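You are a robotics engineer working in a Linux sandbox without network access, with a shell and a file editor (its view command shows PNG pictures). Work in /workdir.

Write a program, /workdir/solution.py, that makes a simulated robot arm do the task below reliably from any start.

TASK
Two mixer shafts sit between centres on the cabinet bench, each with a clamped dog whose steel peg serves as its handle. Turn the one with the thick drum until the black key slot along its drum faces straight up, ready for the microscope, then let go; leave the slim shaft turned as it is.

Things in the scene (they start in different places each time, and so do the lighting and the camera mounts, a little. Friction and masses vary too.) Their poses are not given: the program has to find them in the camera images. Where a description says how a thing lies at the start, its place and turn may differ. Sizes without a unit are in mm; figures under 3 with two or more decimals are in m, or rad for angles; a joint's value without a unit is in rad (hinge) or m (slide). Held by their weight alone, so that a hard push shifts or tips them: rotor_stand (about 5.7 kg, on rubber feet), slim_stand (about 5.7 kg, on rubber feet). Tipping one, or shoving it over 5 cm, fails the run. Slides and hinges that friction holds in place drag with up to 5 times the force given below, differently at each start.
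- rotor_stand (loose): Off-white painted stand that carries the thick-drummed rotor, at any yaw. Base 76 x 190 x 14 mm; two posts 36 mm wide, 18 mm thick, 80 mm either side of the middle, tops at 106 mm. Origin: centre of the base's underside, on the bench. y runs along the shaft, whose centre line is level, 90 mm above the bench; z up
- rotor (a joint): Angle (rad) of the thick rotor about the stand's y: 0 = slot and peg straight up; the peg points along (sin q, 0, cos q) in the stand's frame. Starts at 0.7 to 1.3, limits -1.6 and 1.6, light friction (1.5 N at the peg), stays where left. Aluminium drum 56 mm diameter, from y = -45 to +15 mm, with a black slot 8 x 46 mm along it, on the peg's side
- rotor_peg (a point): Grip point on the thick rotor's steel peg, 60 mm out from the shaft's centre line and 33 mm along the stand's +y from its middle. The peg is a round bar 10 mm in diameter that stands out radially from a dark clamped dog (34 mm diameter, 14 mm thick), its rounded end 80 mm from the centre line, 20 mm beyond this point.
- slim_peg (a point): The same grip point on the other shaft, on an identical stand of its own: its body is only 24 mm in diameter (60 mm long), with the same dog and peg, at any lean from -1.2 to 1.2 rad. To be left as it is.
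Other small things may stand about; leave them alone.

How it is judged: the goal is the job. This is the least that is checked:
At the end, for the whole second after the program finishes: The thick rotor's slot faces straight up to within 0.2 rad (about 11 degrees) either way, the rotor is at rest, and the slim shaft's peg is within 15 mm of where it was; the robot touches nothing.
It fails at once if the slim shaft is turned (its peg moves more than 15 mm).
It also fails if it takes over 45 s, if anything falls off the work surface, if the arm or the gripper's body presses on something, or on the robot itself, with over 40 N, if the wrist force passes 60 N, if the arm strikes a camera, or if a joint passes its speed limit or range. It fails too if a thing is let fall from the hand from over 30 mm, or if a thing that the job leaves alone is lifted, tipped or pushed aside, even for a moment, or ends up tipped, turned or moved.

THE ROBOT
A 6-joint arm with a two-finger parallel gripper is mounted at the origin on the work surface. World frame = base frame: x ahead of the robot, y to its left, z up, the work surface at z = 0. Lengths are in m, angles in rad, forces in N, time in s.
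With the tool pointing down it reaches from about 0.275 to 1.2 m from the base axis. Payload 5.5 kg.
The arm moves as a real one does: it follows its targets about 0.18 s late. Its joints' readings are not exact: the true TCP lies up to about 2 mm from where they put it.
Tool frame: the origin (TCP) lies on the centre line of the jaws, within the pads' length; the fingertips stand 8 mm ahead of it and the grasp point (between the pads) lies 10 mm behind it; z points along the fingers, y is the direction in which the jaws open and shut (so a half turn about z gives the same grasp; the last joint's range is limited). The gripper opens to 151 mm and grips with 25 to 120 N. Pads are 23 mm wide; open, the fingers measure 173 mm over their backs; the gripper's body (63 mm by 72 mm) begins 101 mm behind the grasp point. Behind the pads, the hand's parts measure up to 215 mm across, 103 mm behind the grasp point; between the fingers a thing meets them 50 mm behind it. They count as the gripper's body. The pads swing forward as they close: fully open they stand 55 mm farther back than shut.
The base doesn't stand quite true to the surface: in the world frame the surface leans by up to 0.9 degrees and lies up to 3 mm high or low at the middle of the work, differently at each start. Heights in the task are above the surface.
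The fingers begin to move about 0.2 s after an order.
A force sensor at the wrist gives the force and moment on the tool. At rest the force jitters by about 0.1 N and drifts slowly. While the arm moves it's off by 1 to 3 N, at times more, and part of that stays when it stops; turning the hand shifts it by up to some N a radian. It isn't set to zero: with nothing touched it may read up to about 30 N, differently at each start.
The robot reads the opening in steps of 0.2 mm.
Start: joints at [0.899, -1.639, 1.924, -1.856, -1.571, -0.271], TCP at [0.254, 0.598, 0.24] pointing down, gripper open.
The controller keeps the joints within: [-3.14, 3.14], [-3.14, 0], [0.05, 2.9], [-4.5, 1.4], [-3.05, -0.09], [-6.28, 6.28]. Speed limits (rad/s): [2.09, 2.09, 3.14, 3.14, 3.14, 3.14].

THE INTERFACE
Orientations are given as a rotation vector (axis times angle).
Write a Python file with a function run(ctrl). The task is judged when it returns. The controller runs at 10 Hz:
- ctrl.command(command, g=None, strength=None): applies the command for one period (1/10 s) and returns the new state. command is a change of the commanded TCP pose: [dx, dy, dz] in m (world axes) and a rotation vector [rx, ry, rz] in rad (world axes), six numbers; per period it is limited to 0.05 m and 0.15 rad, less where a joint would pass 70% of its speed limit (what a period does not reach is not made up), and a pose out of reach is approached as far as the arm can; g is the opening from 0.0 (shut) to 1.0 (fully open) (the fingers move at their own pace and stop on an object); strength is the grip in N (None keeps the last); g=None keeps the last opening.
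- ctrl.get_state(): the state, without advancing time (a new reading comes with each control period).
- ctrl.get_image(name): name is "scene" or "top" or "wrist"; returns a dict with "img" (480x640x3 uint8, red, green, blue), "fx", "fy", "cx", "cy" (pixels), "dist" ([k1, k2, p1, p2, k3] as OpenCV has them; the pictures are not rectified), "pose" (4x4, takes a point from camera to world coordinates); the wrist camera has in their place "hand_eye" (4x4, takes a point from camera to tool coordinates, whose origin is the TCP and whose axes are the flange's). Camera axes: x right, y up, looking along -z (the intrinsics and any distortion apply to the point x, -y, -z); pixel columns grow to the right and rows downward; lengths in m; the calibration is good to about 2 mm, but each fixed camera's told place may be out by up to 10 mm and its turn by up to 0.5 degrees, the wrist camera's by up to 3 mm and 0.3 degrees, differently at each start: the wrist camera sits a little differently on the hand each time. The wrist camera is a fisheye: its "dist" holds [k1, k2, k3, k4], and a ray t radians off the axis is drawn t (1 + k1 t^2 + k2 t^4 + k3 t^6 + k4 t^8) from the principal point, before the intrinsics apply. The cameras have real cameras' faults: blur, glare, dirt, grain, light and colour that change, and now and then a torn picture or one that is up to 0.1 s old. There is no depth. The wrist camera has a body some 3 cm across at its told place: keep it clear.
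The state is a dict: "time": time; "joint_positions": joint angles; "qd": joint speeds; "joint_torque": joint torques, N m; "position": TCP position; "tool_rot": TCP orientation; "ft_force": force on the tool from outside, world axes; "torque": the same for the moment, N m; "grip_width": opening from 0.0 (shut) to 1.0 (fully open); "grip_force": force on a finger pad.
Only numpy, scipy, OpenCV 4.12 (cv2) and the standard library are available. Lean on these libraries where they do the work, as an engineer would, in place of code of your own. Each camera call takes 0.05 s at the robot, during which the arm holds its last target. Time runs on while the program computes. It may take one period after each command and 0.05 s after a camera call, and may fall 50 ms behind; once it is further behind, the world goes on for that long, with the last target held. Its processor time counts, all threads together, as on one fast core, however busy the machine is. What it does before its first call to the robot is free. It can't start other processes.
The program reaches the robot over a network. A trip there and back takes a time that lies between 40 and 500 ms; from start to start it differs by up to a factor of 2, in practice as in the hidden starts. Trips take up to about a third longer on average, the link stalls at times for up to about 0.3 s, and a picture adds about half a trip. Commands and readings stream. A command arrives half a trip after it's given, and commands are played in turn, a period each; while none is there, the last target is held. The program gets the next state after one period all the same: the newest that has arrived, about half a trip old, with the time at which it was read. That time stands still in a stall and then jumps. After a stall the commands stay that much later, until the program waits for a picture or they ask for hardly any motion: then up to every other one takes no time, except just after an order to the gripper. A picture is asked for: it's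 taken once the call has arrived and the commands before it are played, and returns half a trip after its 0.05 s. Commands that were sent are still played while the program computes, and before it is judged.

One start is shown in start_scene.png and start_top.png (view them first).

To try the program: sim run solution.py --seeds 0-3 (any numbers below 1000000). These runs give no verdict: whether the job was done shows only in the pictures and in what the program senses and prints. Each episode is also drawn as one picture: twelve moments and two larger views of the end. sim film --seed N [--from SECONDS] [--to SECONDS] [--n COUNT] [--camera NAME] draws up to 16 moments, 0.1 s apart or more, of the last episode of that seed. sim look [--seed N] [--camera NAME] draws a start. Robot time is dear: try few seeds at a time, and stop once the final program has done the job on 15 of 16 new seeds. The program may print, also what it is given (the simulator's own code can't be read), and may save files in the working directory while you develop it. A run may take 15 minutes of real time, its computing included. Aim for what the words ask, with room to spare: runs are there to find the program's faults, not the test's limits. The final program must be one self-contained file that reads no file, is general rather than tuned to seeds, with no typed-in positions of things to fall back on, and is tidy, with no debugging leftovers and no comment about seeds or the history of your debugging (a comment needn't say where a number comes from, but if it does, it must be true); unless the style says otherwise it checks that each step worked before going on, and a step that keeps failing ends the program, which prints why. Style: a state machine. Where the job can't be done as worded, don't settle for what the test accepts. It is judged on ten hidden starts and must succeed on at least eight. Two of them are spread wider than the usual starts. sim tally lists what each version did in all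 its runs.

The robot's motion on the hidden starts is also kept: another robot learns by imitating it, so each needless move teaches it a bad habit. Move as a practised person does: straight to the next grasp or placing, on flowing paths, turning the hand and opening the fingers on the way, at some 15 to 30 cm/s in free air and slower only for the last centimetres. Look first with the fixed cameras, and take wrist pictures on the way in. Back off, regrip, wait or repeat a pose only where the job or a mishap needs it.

View /workdir/start_scene.png

View /workdir/start_top.png

```bash
cd /workdir; ls -la; sim --help; sim run --help; sim look --help; sim film --help; nproc; python3 -c "import matplotlib; print('mpl')"
```

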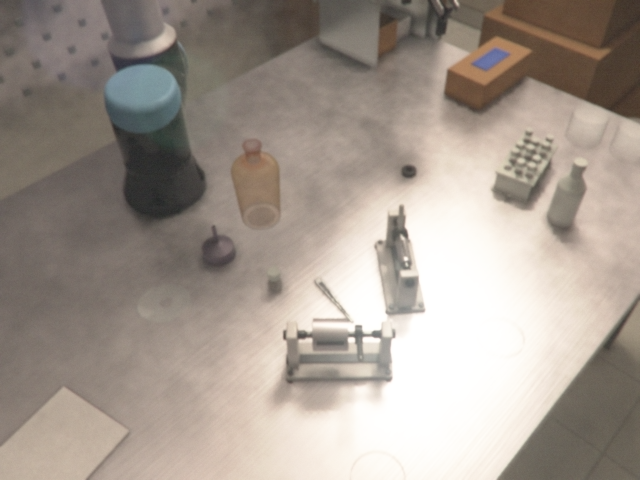

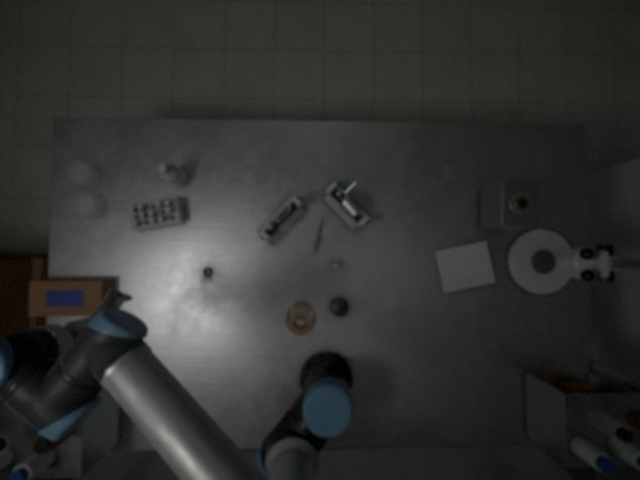

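```text
total 700
drwxr-xr-x  3 agent agent   4096 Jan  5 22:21 .
drwxr-xr-x 23 root  root    4096 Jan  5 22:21 ..
drwxr-xr-x  2 agent agent   4096 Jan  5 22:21 pics
-rw-r--r--  1 agent agent 340435 Jan  1  1970 start_scene.png
-rw-r--r--  1 agent agent 359814 Jan  1  1970 start_top.png
usage: sim [-h] {run,look,film,tally} ...

positional arguments:
  {run,look,film,tally}

options:
  -h, --help            show this help message and exit
usage: sim run [-h] [--seeds SEEDS] [--film] program

positional arguments:
  program

options:
  -h, --help     show this help message and exit
  --seeds SEEDS
  --film
usage: sim look [-h] [--seed SEED] [--camera CAMERA]

options:
  -h, --help       show this help message and exit
  --seed SEED
  --camera CAMERA
usage: sim film [-h] [--seed SEED] [--from START] [--to STOP] [--n N]
                [--camera CAMERA]

options:
  -h, --help       show this help message and exit
  --seed SEED
  --from START
  --to STOP
  --n N
  --camera CAMERA
4
Traceback (most recent call last):
  File "<string>", line 1, in <module>
    import matplotlib; print('mpl')
    ^^^^^^^^^^^^^^^^^
ModuleNotFoundError: No module named 'matplotlib'
```

```bash
cd /workdir; for s in 1 2 3 4; do sim look --seed $s; done; sim look --seed 1 --camera wrist; ls -la pics; sim tally
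```

```text
picture: /workdir/pics/look_1.png
picture: /workdir/pics/look_2.png
picture: /workdir/pics/look_3.png
picture: /workdir/pics/look_4.png
picture: /workdir/pics/look_5.png
total 1700
drwxr-xr-x 2 agent agent   4096 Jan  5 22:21 .
drwxr-xr-x 3 agent agent   4096 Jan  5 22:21 ..
-rw-r--r-- 1 agent agent 348911 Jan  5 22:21 look_1.png
-rw-r--r-- 1 agent agent 344767 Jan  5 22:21 look_2.png
-rw-r--r-- 1 agent agent 347299 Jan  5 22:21 look_3.png
-rw-r--r-- 1 agent agent 340456 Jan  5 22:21 look_4.png
-rw-r--r-- 1 agent agent 336582 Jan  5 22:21 look_5.png
no runs yet
```

```bash
cd /workdir; mkdir -p data; cat > grab.py <<'E'
import pickle, os, numpy as np
def run(ctrl):
    d={'state':ctrl.get_state()}
    for n in ['scene','top','wrist']:
        d[n]=[]
        for k in range(2):
            d[n].append(ctrl.get_image(n)); print(n, ctrl.get_state()['time'])
    k=len([f for f in os.listdir('data') if f.startswith('g')])
    pickle.dump(d,open('data/g%d_%d.pkl'%(k,os.getpid()),'wb'))
    if k==0:
        print(d['state'])
        for n in ['scene','top','wrist']: print({a:b for a,b in d[n][0].items() if a!='img'})
E
sim run grab.py --seeds 0-3; ls data
```

View /workdir/pics/look_5.png

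```text
seed 0: ran (3.02 s)
  peaks (forces smoothed over 0.04 s; joint_speed as a share of its limit): {'wrist_N': 0.04, 'joint_speed': 0.0}
  printed:
    scene 0.2
    scene 0.5083
    top 0.775
    top 1.0667
    wrist 1.325
    wrist 1.6167
seed 1: ran (2.69 s)
  peaks (forces smoothed over 0.04 s; joint_speed as a share of its limit): {'wrist_N': 0.04, 'joint_speed': 0.0}
  printed:
    scene 0.175
    scene 0.3667
    top 0.65
    top 0.8833
    wrist 1.1083
    wrist 1.3333
seed 2: ran (2.58 s)
  peaks (forces smoothed over 0.04 s; joint_speed as a share of its limit): {'wrist_N': 0.04, 'joint_speed': 0.0}
  printed:
    scene 0.2333
    scene 0.4333
    top 0.6417
    top 0.8417
    wrist 1.0417
    wrist 1.2333
seed 3: ran (2.89 s)
  peaks (forces smoothed over 0.04 s; joint_speed as a share of its limit): {'wrist_N': 0.03, 'joint_speed': 0.0}
  printed:
    scene 0.2
    scene 0.4333
    top 0.7333
    top 1.0
    wrist 1.2583
    wrist 1.525
    {'time': 0.0, 'joint_positions': array([ 0.89901621, -1.63869078,  1.924195  , -1.85629701, -1.57075258,
           -0.27100086]), 'qd': array([-1.30146447e-03,  1.33804951e-03,  7.58804116e-05,  1.18528799e-03,
           -5.07133076e-04, -1.26660483e-03]), 'joint_torque': array([ 7.81680964e-01, -4.13129902e+01, -4.69978333e+01, -4.48426958e+00,
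            2.63226638e-02, -5.96804373e-04]), 'position': array([0.25358913, 0.59851695, 0.24000808]), 'tool_rot': array([-2.61913517e+00, -1.73478551e+00,  2.65026998e-05]), 'ft_force': array([ 6.90065481, -0.08174516,  0.5389633 ]), 'torque': array([-0.00281475, -0.089998  , -0.04247258]), 'grip_force': 0.0, 'grip_width': 0.9998938992042441}
    {'fx': 605.0666666666666, 'fy': 605.0666666666666, 'cx': 336.3, 'cy': 253.76666666666665, 'dist': array([-0.0024,  0.    ,  0.    ,  0.    ,  0.    ]), 'pose': array([[ 0.73663228, -0.51052081,  0.44355539,  1.01560306],
           [ 0.67622733,  0.54684154, -0.49364048, -0.53425046],
           [ 0.00945922,  0.66357579,  0.74804926,  0.93971772],
           [ 0.        ,  0.        ,  0.        ,  1.        ]])}
    {'fx': 346.9866666666667, 'fy': 346.9866666666667, 'cx': 322.06, 'cy': 235.42, 'dist': array([0., 0., 0., 0., 0.]), 'pose': array([[ 0.02369395,  0.99805543, -0.05765371,  0.42654363],
           [-0.999661  ,  0.02303055, -0.01214401,  0.03322525],
           [-0.0107926 ,  0.0579219 ,  0.99826278,  1.27489744],
           [ 0.        ,  0.        ,  0.        ,  1.        ]])}
    {'fx': 248.172, 'fy': 248.19600000000003, 'cx': 319.1, 'cy': 248.336, 'dist': array([-2.252e-02,  2.300e-03, -1.790e-03, -1.000e-05]), 'hand_eye': array([[ 3.87655465e-05,  9.50060413e-01,  3.12066036e-01,
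             8.13915713e-02],
           [ 9.99999952e-01, -1.33020053e-04,  2.80746803e-04,
             8.91870291e-04],
           [ 3.08237465e-04,  3.12066010e-01, -9.50060372e-01,
            -2.15580708e-01],
           [ 0.00000000e+00,  0.00000000e+00,  0.00000000e+00,
             1.00000000e+00]])}
4 run
g0_1160.pkl
g1_1159.pkl
g2_1157.pkl
g3_1155.pkl
```

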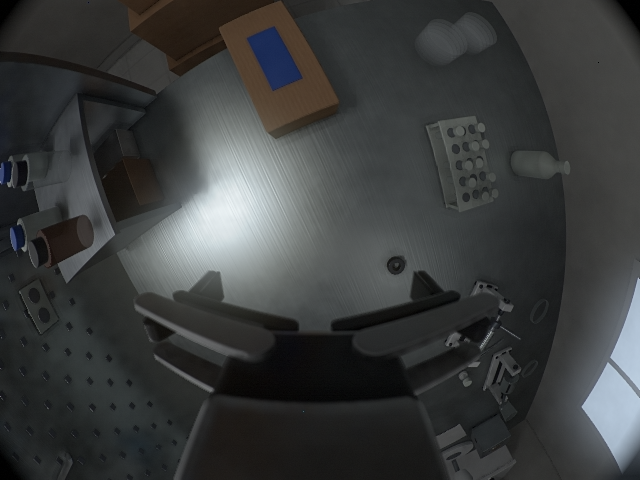

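```bash
cd /workdir; cat > grab.py <<'E'
import pickle, os, numpy as np
def run(ctrl):
    d={'state':ctrl.get_state()}
    for n in ['scene','top']:
        d[n]=[ctrl.get_image(n)]
    name='%06d'%(int(abs(d['scene'][0]['pose'][0,3])*1e6)%1000000)
    pickle.dump(d,open('data/h%s.pkl'%name,'wb')); print(name)
E
sim run grab.py --seeds 4-19 | grep -v -e peaks -e printed | paste - - | tee /tmp/l
awk '/seed/{gsub(":","",$2); printf "mv data/h%s.pkl data/s%02d.pkl\n",$6,$2}' /tmp/l | sh
cd data; mv g3_* s00.pkl; mv g2_* s01.pkl; mv g1_* s02.pkl; mv g0_* s03.pkl; ls; cd ..
cat > m.py <<'E'
import pickle,glob,cv2,numpy as np
D=[pickle.load(open(f,'rb')) for f in sorted(glob.glob('data/s*.pkl'))]
for n in ['scene','top']:
    ims=[cv2.resize(d[n][0]['img'][...,::-1],(400,300),interpolation=cv2.INTER_AREA) for d in D]
    cv2.imwrite(f'pics/m_{n}.png',np.vstack([np.hstack(ims[i:i+5]) for i in range(0,20,5)]))
    for d in D: print(n,d[n][0]['pose'][:3,3].round(3),d[n][0]['fx'])
E
python3 m.py
```

View /workdir/pics/m_scene.png

View /workdir/pics/m_top.png

```text
seed 4: ran (1.69 s)	    035003
seed 5: ran (1.87 s)	    019517
seed 6: ran (1.72 s)	    023713
seed 7: ran (1.69 s)	    997788
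seed 8: ran (1.92 s)	    051370
seed 9: ran (1.66 s)	    025417
seed 10: ran (1.77 s)	    023638
seed 11: ran (1.91 s)	    999564
seed 12: ran (1.91 s)	    007428
seed 13: ran (1.77 s)	    041440
seed 14: ran (1.87 s)	    022177
seed 15: ran (1.72 s)	    009181
seed 16: ran (1.69 s)	    038619
seed 17: ran (1.75 s)	    022852
seed 18: ran (1.66 s)	    012296
seed 19: ran (1.89 s)	    031045
16 run	
s00.pkl
s01.pkl
s02.pkl
s03.pkl
s04.pkl
s05.pkl
s06.pkl
s07.pkl
s08.pkl
s09.pkl
s10.pkl
s11.pkl
s12.pkl
s13.pkl
s14.pkl
s15.pkl
s16.pkl
s17.pkl
s18.pkl
s19.pkl
scene [ 1.011 -0.533  0.951] 605.0666666666666
scene [ 1.027 -0.525  0.93 ] 605.0666666666666
scene [ 1.027 -0.545  0.905] 605.0666666666666
scene [ 1.016 -0.534  0.94 ] 605.0666666666666
scene [ 1.035 -0.504  0.94 ] 605.0666666666666
scene [ 1.02  -0.547  0.929] 605.0666666666666
scene [ 1.024 -0.53   0.941] 605.0666666666666
scene [ 0.998 -0.55   0.91 ] 605.0666666666666
scene [ 1.051 -0.522  0.909] 605.0666666666666
scene [ 1.025 -0.511  0.921] 605.0666666666666
scene [ 1.024 -0.522  0.93 ] 605.0666666666666
scene [ 1.    -0.503  0.938] 605.0666666666666
scene [ 1.007 -0.509  0.955] 605.0666666666666
scene [ 1.041 -0.525  0.934] 605.0666666666666
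scene [ 1.022 -0.527  0.937] 605.0666666666666
scene [ 1.009 -0.56   0.913] 605.0666666666666
scene [ 1.039 -0.519  0.925] 605.0666666666666
scene [ 1.023 -0.547  0.933] 605.0666666666666
scene [ 1.012 -0.522  0.922] 605.0666666666666
scene [ 1.031 -0.534  0.927] 605.0666666666666
top [0.441 0.018 1.253] 346.9866666666667
top [0.43  0.042 1.278] 346.9866666666667
top [0.434 0.041 1.269] 346.9866666666667
top [0.427 0.033 1.275] 346.9866666666667
top [0.431 0.03  1.274] 346.9866666666667
top [0.43  0.035 1.258] 346.9866666666667
top [0.469 0.022 1.267] 346.9866666666667
top [0.405 0.013 1.254] 346.9866666666667
top [0.459 0.047 1.268] 346.9866666666667
top [0.446 0.047 1.275] 346.9866666666667
top [0.47  0.02  1.281] 346.9866666666667
top [0.417 0.037 1.277] 346.9866666666667
top [0.425 0.055 1.262] 346.9866666666667
top [0.466 0.032 1.279] 346.9866666666667
top [0.442 0.049 1.268] 346.9866666666667
top [0.426 0.028 1.274] 346.9866666666667
top [0.431 0.024 1.276] 346.9866666666667
top [0.452 0.037 1.261] 346.9866666666667
top [0.426 0.018 1.271] 346.9866666666667
top [0.445 0.024 1.267] 346.9866666666667
```

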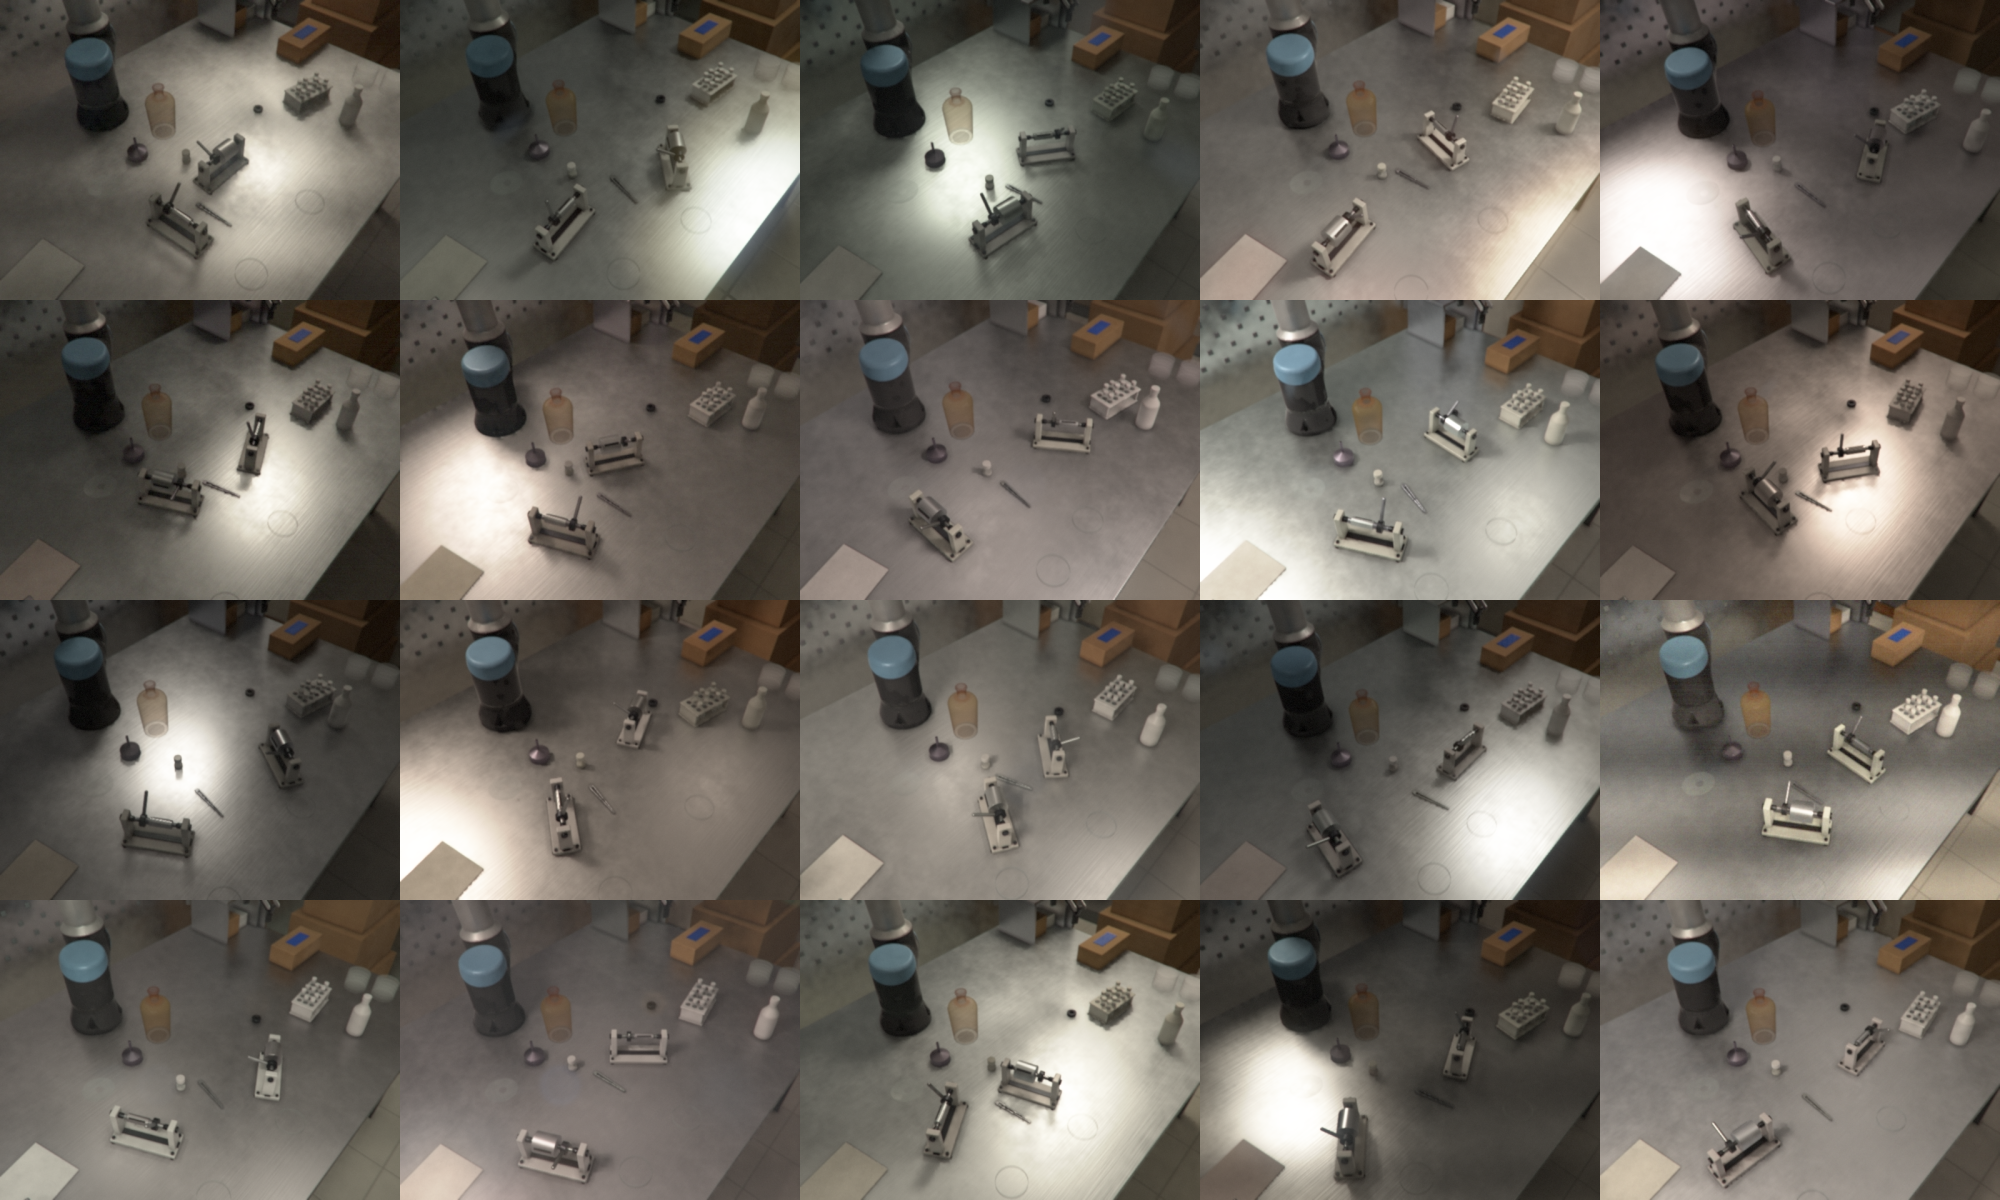

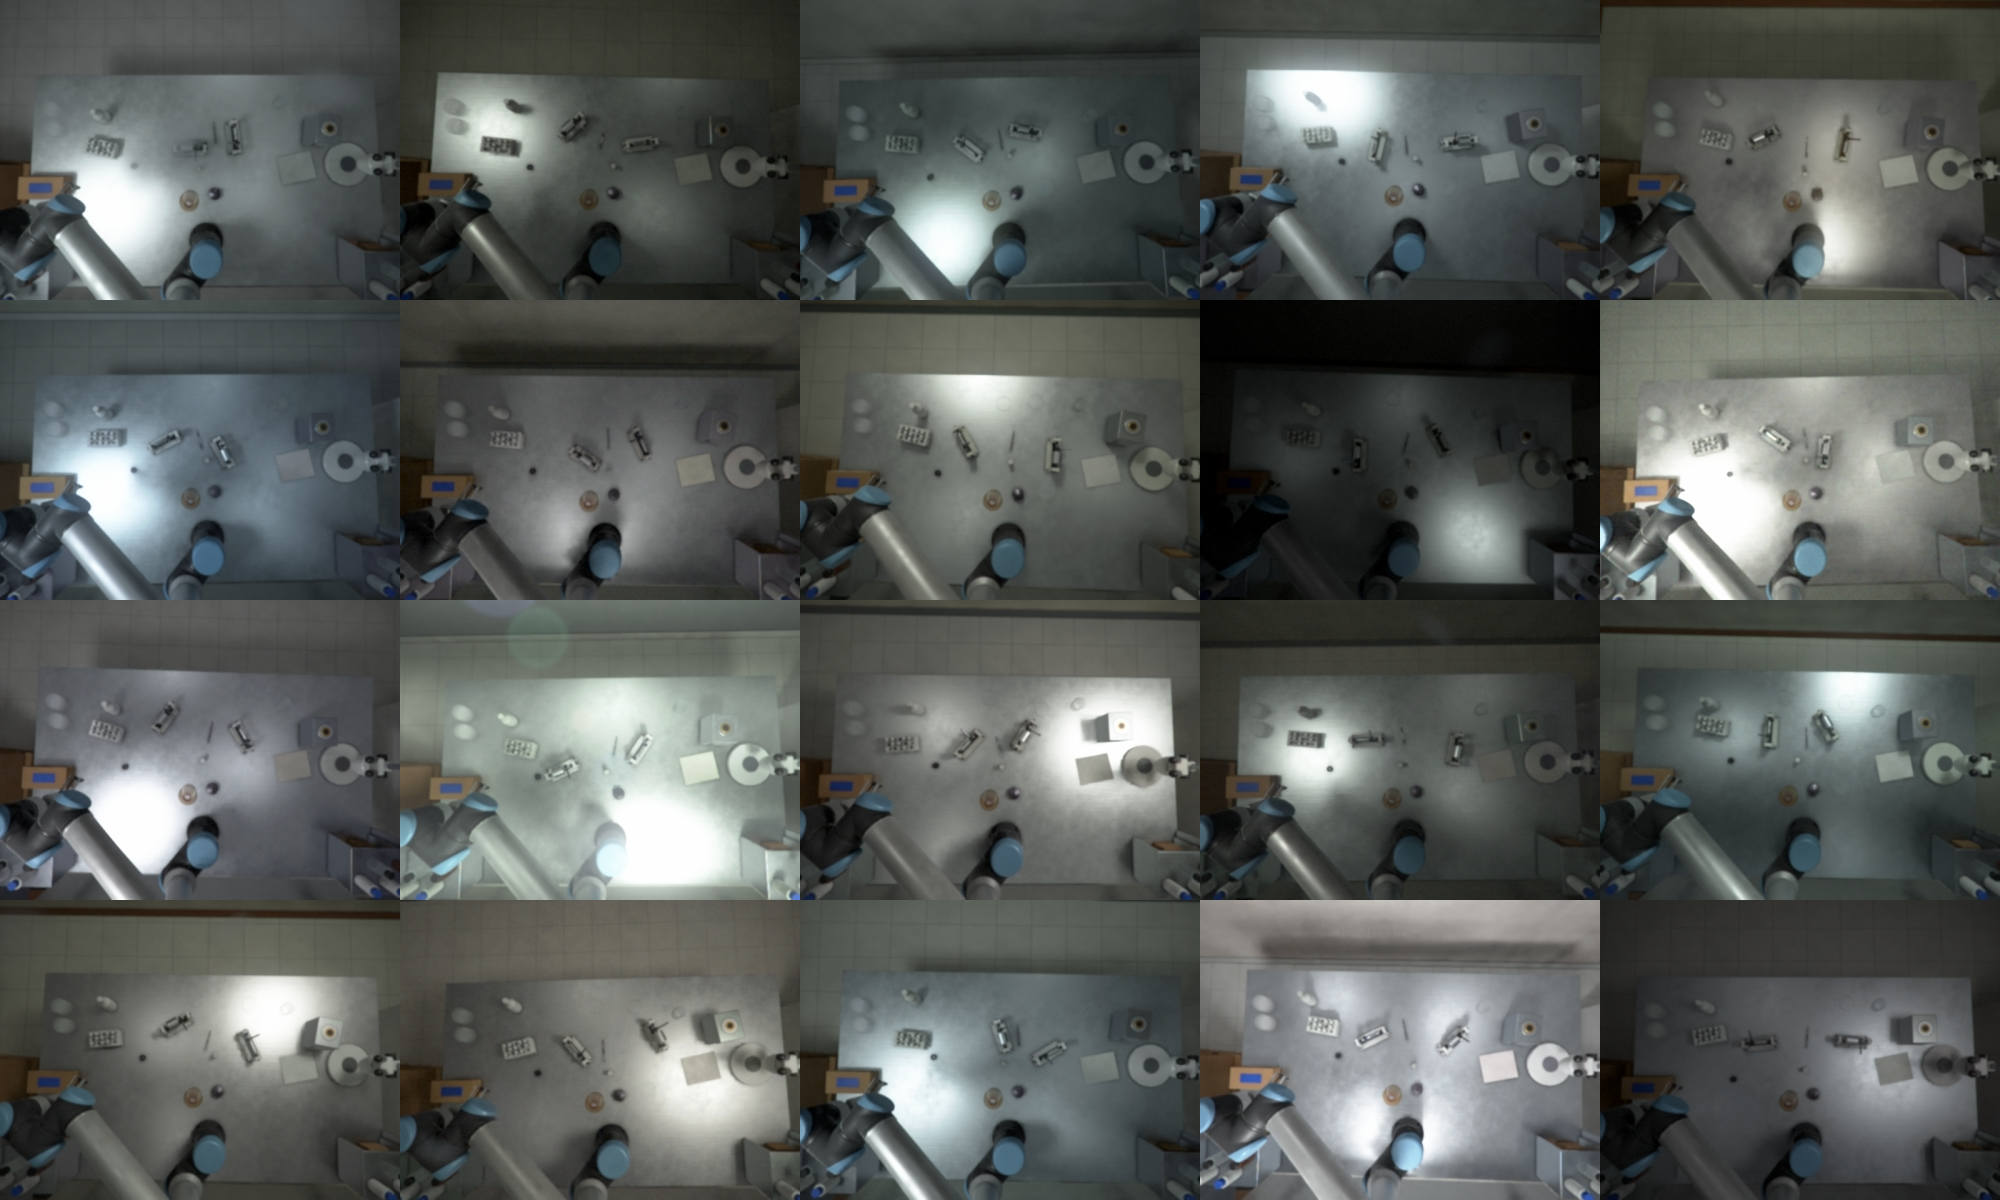

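```bash
cd /workdir; cat > grab2.py <<'E'
import pickle, os, numpy as np
from scipy.spatial.transform import Rotation as R
def run(ctrl):
    s=ctrl.get_state(); p=s['position'].copy(); r=R.from_rotvec(s['tool_rot'])
    d={'state':s}
    for n in ['scene','top']: d[n]=[ctrl.get_image(n)]
    d['wrist']=[]; d['log']=[]
    for (x,y,z,yaw) in [(.55,.25,.27,90),(.55,.15,.22,40),(.57,-.1,.24,90),(.57,-.2,.22,150)]:
        rt=R.from_euler('z',yaw,degrees=True)*R.from_rotvec([np.pi,0,0])
        dp=np.array([x,y,z])-p; dr=(rt*r.inv()).as_rotvec()
        n=int(max(np.linalg.norm(dp)/.02,np.linalg.norm(dr)/.07,6))
        u=np.diff((1-np.cos(np.linspace(0,np.pi,n+1)))/2)
        for k in list(u)+[0]*6:
            s=ctrl.command(np.r_[dp*k,dr*k],g=0.3); p=p+dp*k; d['log'].append((p,s))
        r=rt
        im=ctrl.get_image('wrist'); im['state']=ctrl.get_state(); d['wrist'].append(im)
    name='%06d'%(int(abs(d['scene'][0]['pose'][0,3])*1e6)%1000000)
    pickle.dump(d,open('data/w%s.pkl'%name,'wb')); print(name)
E
sim run grab2.py --seeds 14-16; cat > m.py <<'E'
import pickle,glob,cv2,numpy as np
D=[pickle.load(open(f,'rb')) for f in sorted(glob.glob('data/w*.pkl'))]
cv2.imwrite('pics/m.png',np.hstack([np.vstack([w['img'][...,::-1] for w in d['wrist']]) for d in D]))
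for p,s in D[0]['log'][:50]: print(round(s['time'],3),p.round(4),s['position'].round(4),s['ft_force'].round(1),round(s['grip_width'],3))
E
python3 m.py
```

View /workdir/pics/m.png

```text
seed 14: ran (11.52 s)
  peaks (forces smoothed over 0.04 s; joint_speed as a share of its limit): {'wrist_N': 1.37, 'joint_speed': 0.52}
  printed:
    022177
seed 15: ran (11.02 s)
  peaks (forces smoothed over 0.04 s; joint_speed as a share of its limit): {'wrist_N': 1.37, 'joint_speed': 0.52}
  printed:
    009181
seed 16: ran (11.0 s)
  peaks (forces smoothed over 0.04 s; joint_speed as a share of its limit): {'wrist_N': 1.6, 'joint_speed': 0.52}
  printed:
    038619
seed 14 drawn, picture: /workdir/pics/film_23_14.png
seed 15 drawn, picture: /workdir/pics/film_23_15.png
seed 16 drawn, picture: /workdir/pics/film_23_16.png
3 run
0.467 [0.2551 0.5967 0.2402] [0.2536 0.5985 0.24  ] [-3.4 -3.   6.8] 1.0
0.575 [0.2596 0.5914 0.2406] [0.2538 0.5983 0.24  ] [-3.7 -2.8  7.2] 1.0
0.675 [0.267  0.5827 0.2414] [0.2549 0.597  0.2401] [-3.5 -2.   6.7] 0.997
0.767 [0.2772 0.5708 0.2424] [0.2573 0.5941 0.2404] [-4.2 -2.3  7.2] 0.934
0.867 [0.2898 0.5559 0.2437] [0.2622 0.5885 0.2409] [-4.  -2.3  6.2] 0.842
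0.958 [0.3048 0.5384 0.2452] [0.2691 0.5804 0.2415] [-3.8 -2.6  6.1] 0.738
1.058 [0.3217 0.5185 0.2469] [0.2793 0.5686 0.2426] [-4.  -2.1  6.7] 0.605
1.15 [0.3403 0.4966 0.2488] [0.2909 0.5552 0.2438] [-4.2 -1.1  6.7] 0.498
1.258 [0.3601 0.4733 0.2508] [0.307  0.5365 0.2455] [-4.2 -1.9  6.6] 0.383
1.358 [0.3807 0.449  0.2529] [0.3239 0.5169 0.2472] [-3.7 -2.8  6. ] 0.301
1.458 [0.4018 0.4242 0.255 ] [0.3424 0.4954 0.249 ] [-5.1 -3.2  7.1] 0.299
1.558 [0.4229 0.3994 0.2571] [0.3621 0.4724 0.251 ] [-2.3 -2.9  6.7] 0.299
1.658 [0.4436 0.3752 0.2592] [0.3826 0.4485 0.253 ] [-3.2 -3.   6.6] 0.299
1.775 [0.4634 0.3519 0.2612] [0.4069 0.4199 0.2555] [-3.  -2.4  7.3] 0.299
1.85 [0.4819 0.33   0.2631] [0.4225 0.4016 0.2571] [-3.8 -3.1  6.5] 0.299
1.967 [0.4989 0.3101 0.2648] [0.4462 0.3737 0.2594] [-5.1 -3.6  7.2] 0.299
2.067 [0.5138 0.2926 0.2663] [0.4656 0.3508 0.2614] [-3.9 -2.2  7.3] 0.299
2.175 [0.5265 0.2777 0.2676] [0.4851 0.3277 0.2634] [-4.6 -2.9  6.5] 0.299
2.275 [0.5366 0.2657 0.2686] [0.5013 0.3084 0.265 ] [-3.8 -4.2  6. ] 0.299
2.367 [0.544  0.2571 0.2694] [0.5144 0.2927 0.2664] [-3.6 -3.7  6.4] 0.299
2.467 [0.5485 0.2518 0.2698] [0.5265 0.2783 0.2676] [-3.2 -2.9  7.4] 0.299
2.567 [0.55 0.25 0.27] [0.5361 0.2667 0.2686] [-3.2 -3.9  7. ] 0.299
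2.658 [0.55 0.25 0.27] [0.5425 0.259  0.2692] [-3.5 -3.7  7.2] 0.299
2.767 [0.55 0.25 0.27] [0.5471 0.2535 0.2697] [-3.9 -2.7  6.8] 0.299
2.858 [0.55 0.25 0.27] [0.5488 0.2514 0.2698] [-3.7 -3.   6.9] 0.299
2.967 [0.55 0.25 0.27] [0.5497 0.2504 0.2699] [-3.9 -2.8  7.2] 0.299
3.067 [0.55 0.25 0.27] [0.5499 0.2502 0.27  ] [-3.8 -2.8  7.2] 0.299
3.175 [0.55 0.25 0.27] [0.55 0.25 0.27] [-3.9 -2.9  7. ] 0.299
3.392 [0.55   0.2483 0.2691] [0.55 0.25 0.27] [-4.  -2.8  6.9] 0.299
3.567 [0.55   0.2433 0.2667] [0.55 0.25 0.27] [-4.  -2.7  6.9] 0.299
3.667 [0.55   0.2354 0.2627] [0.55 0.25 0.27] [-4.  -2.6  6.9] 0.299
3.758 [0.55   0.225  0.2575] [0.55   0.2494 0.2697] [-4.2 -2.2  7.2] 0.299
3.883 [0.55   0.2129 0.2515] [0.55   0.2459 0.268 ] [-3.8 -2.1  6.9] 0.299
3.983 [0.55  0.2   0.245] [0.5501 0.2403 0.2652] [-4.  -3.1  7.7] 0.299
4.075 [0.55   0.1871 0.2385] [0.5501 0.2328 0.2615] [-3.9 -1.9  7. ] 0.299
4.175 [0.55   0.175  0.2325] [0.5502 0.2225 0.2563] [-3.8 -2.5  7. ] 0.299
4.283 [0.55   0.1646 0.2273] [0.5501 0.2098 0.2499] [-4.  -2.6  7.3] 0.299
4.383 [0.55   0.1567 0.2233] [0.5502 0.1973 0.2436] [-3.3 -2.7  7.2] 0.299
4.475 [0.55   0.1517 0.2209] [0.5502 0.186  0.238 ] [-3.1 -3.5  6.9] 0.299
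4.567 [0.55 0.15 0.22] [0.5502 0.1754 0.2328] [-3.2 -3.3  6.1] 0.299
4.675 [0.55 0.15 0.22] [0.5501 0.1649 0.2274] [-3.1 -4.   7.3] 0.299
4.767 [0.55 0.15 0.22] [0.55   0.1582 0.224 ] [-2.7 -3.4  6.5] 0.299
4.875 [0.55 0.15 0.22] [0.55   0.1532 0.2215] [-2.2 -3.7  7.2] 0.299
4.967 [0.55 0.15 0.22] [0.55   0.1512 0.2206] [-2.8 -3.7  7.2] 0.299
5.058 [0.55 0.15 0.22] [0.55   0.1504 0.2202] [-3.1 -3.2  7.3] 0.299
5.167 [0.55 0.15 0.22] [0.55   0.1501 0.2201] [-2.8 -3.2  7.4] 0.299
5.475 [0.5503 0.1457 0.2203] [0.55 0.15 0.22] [-3.1 -3.2  7.2] 0.299
5.592 [0.5513 0.1333 0.2213] [0.55   0.1497 0.22  ] [-3.2 -2.8  6.8] 0.299
5.683 [0.5529 0.1134 0.2229] [0.5502 0.1474 0.2202] [-3.3 -2.5  6.8] 0.299
5.758 [0.555  0.0875 0.225 ] [0.5505 0.1425 0.2206] [-3.5 -2.3  6.7] 0.299
```

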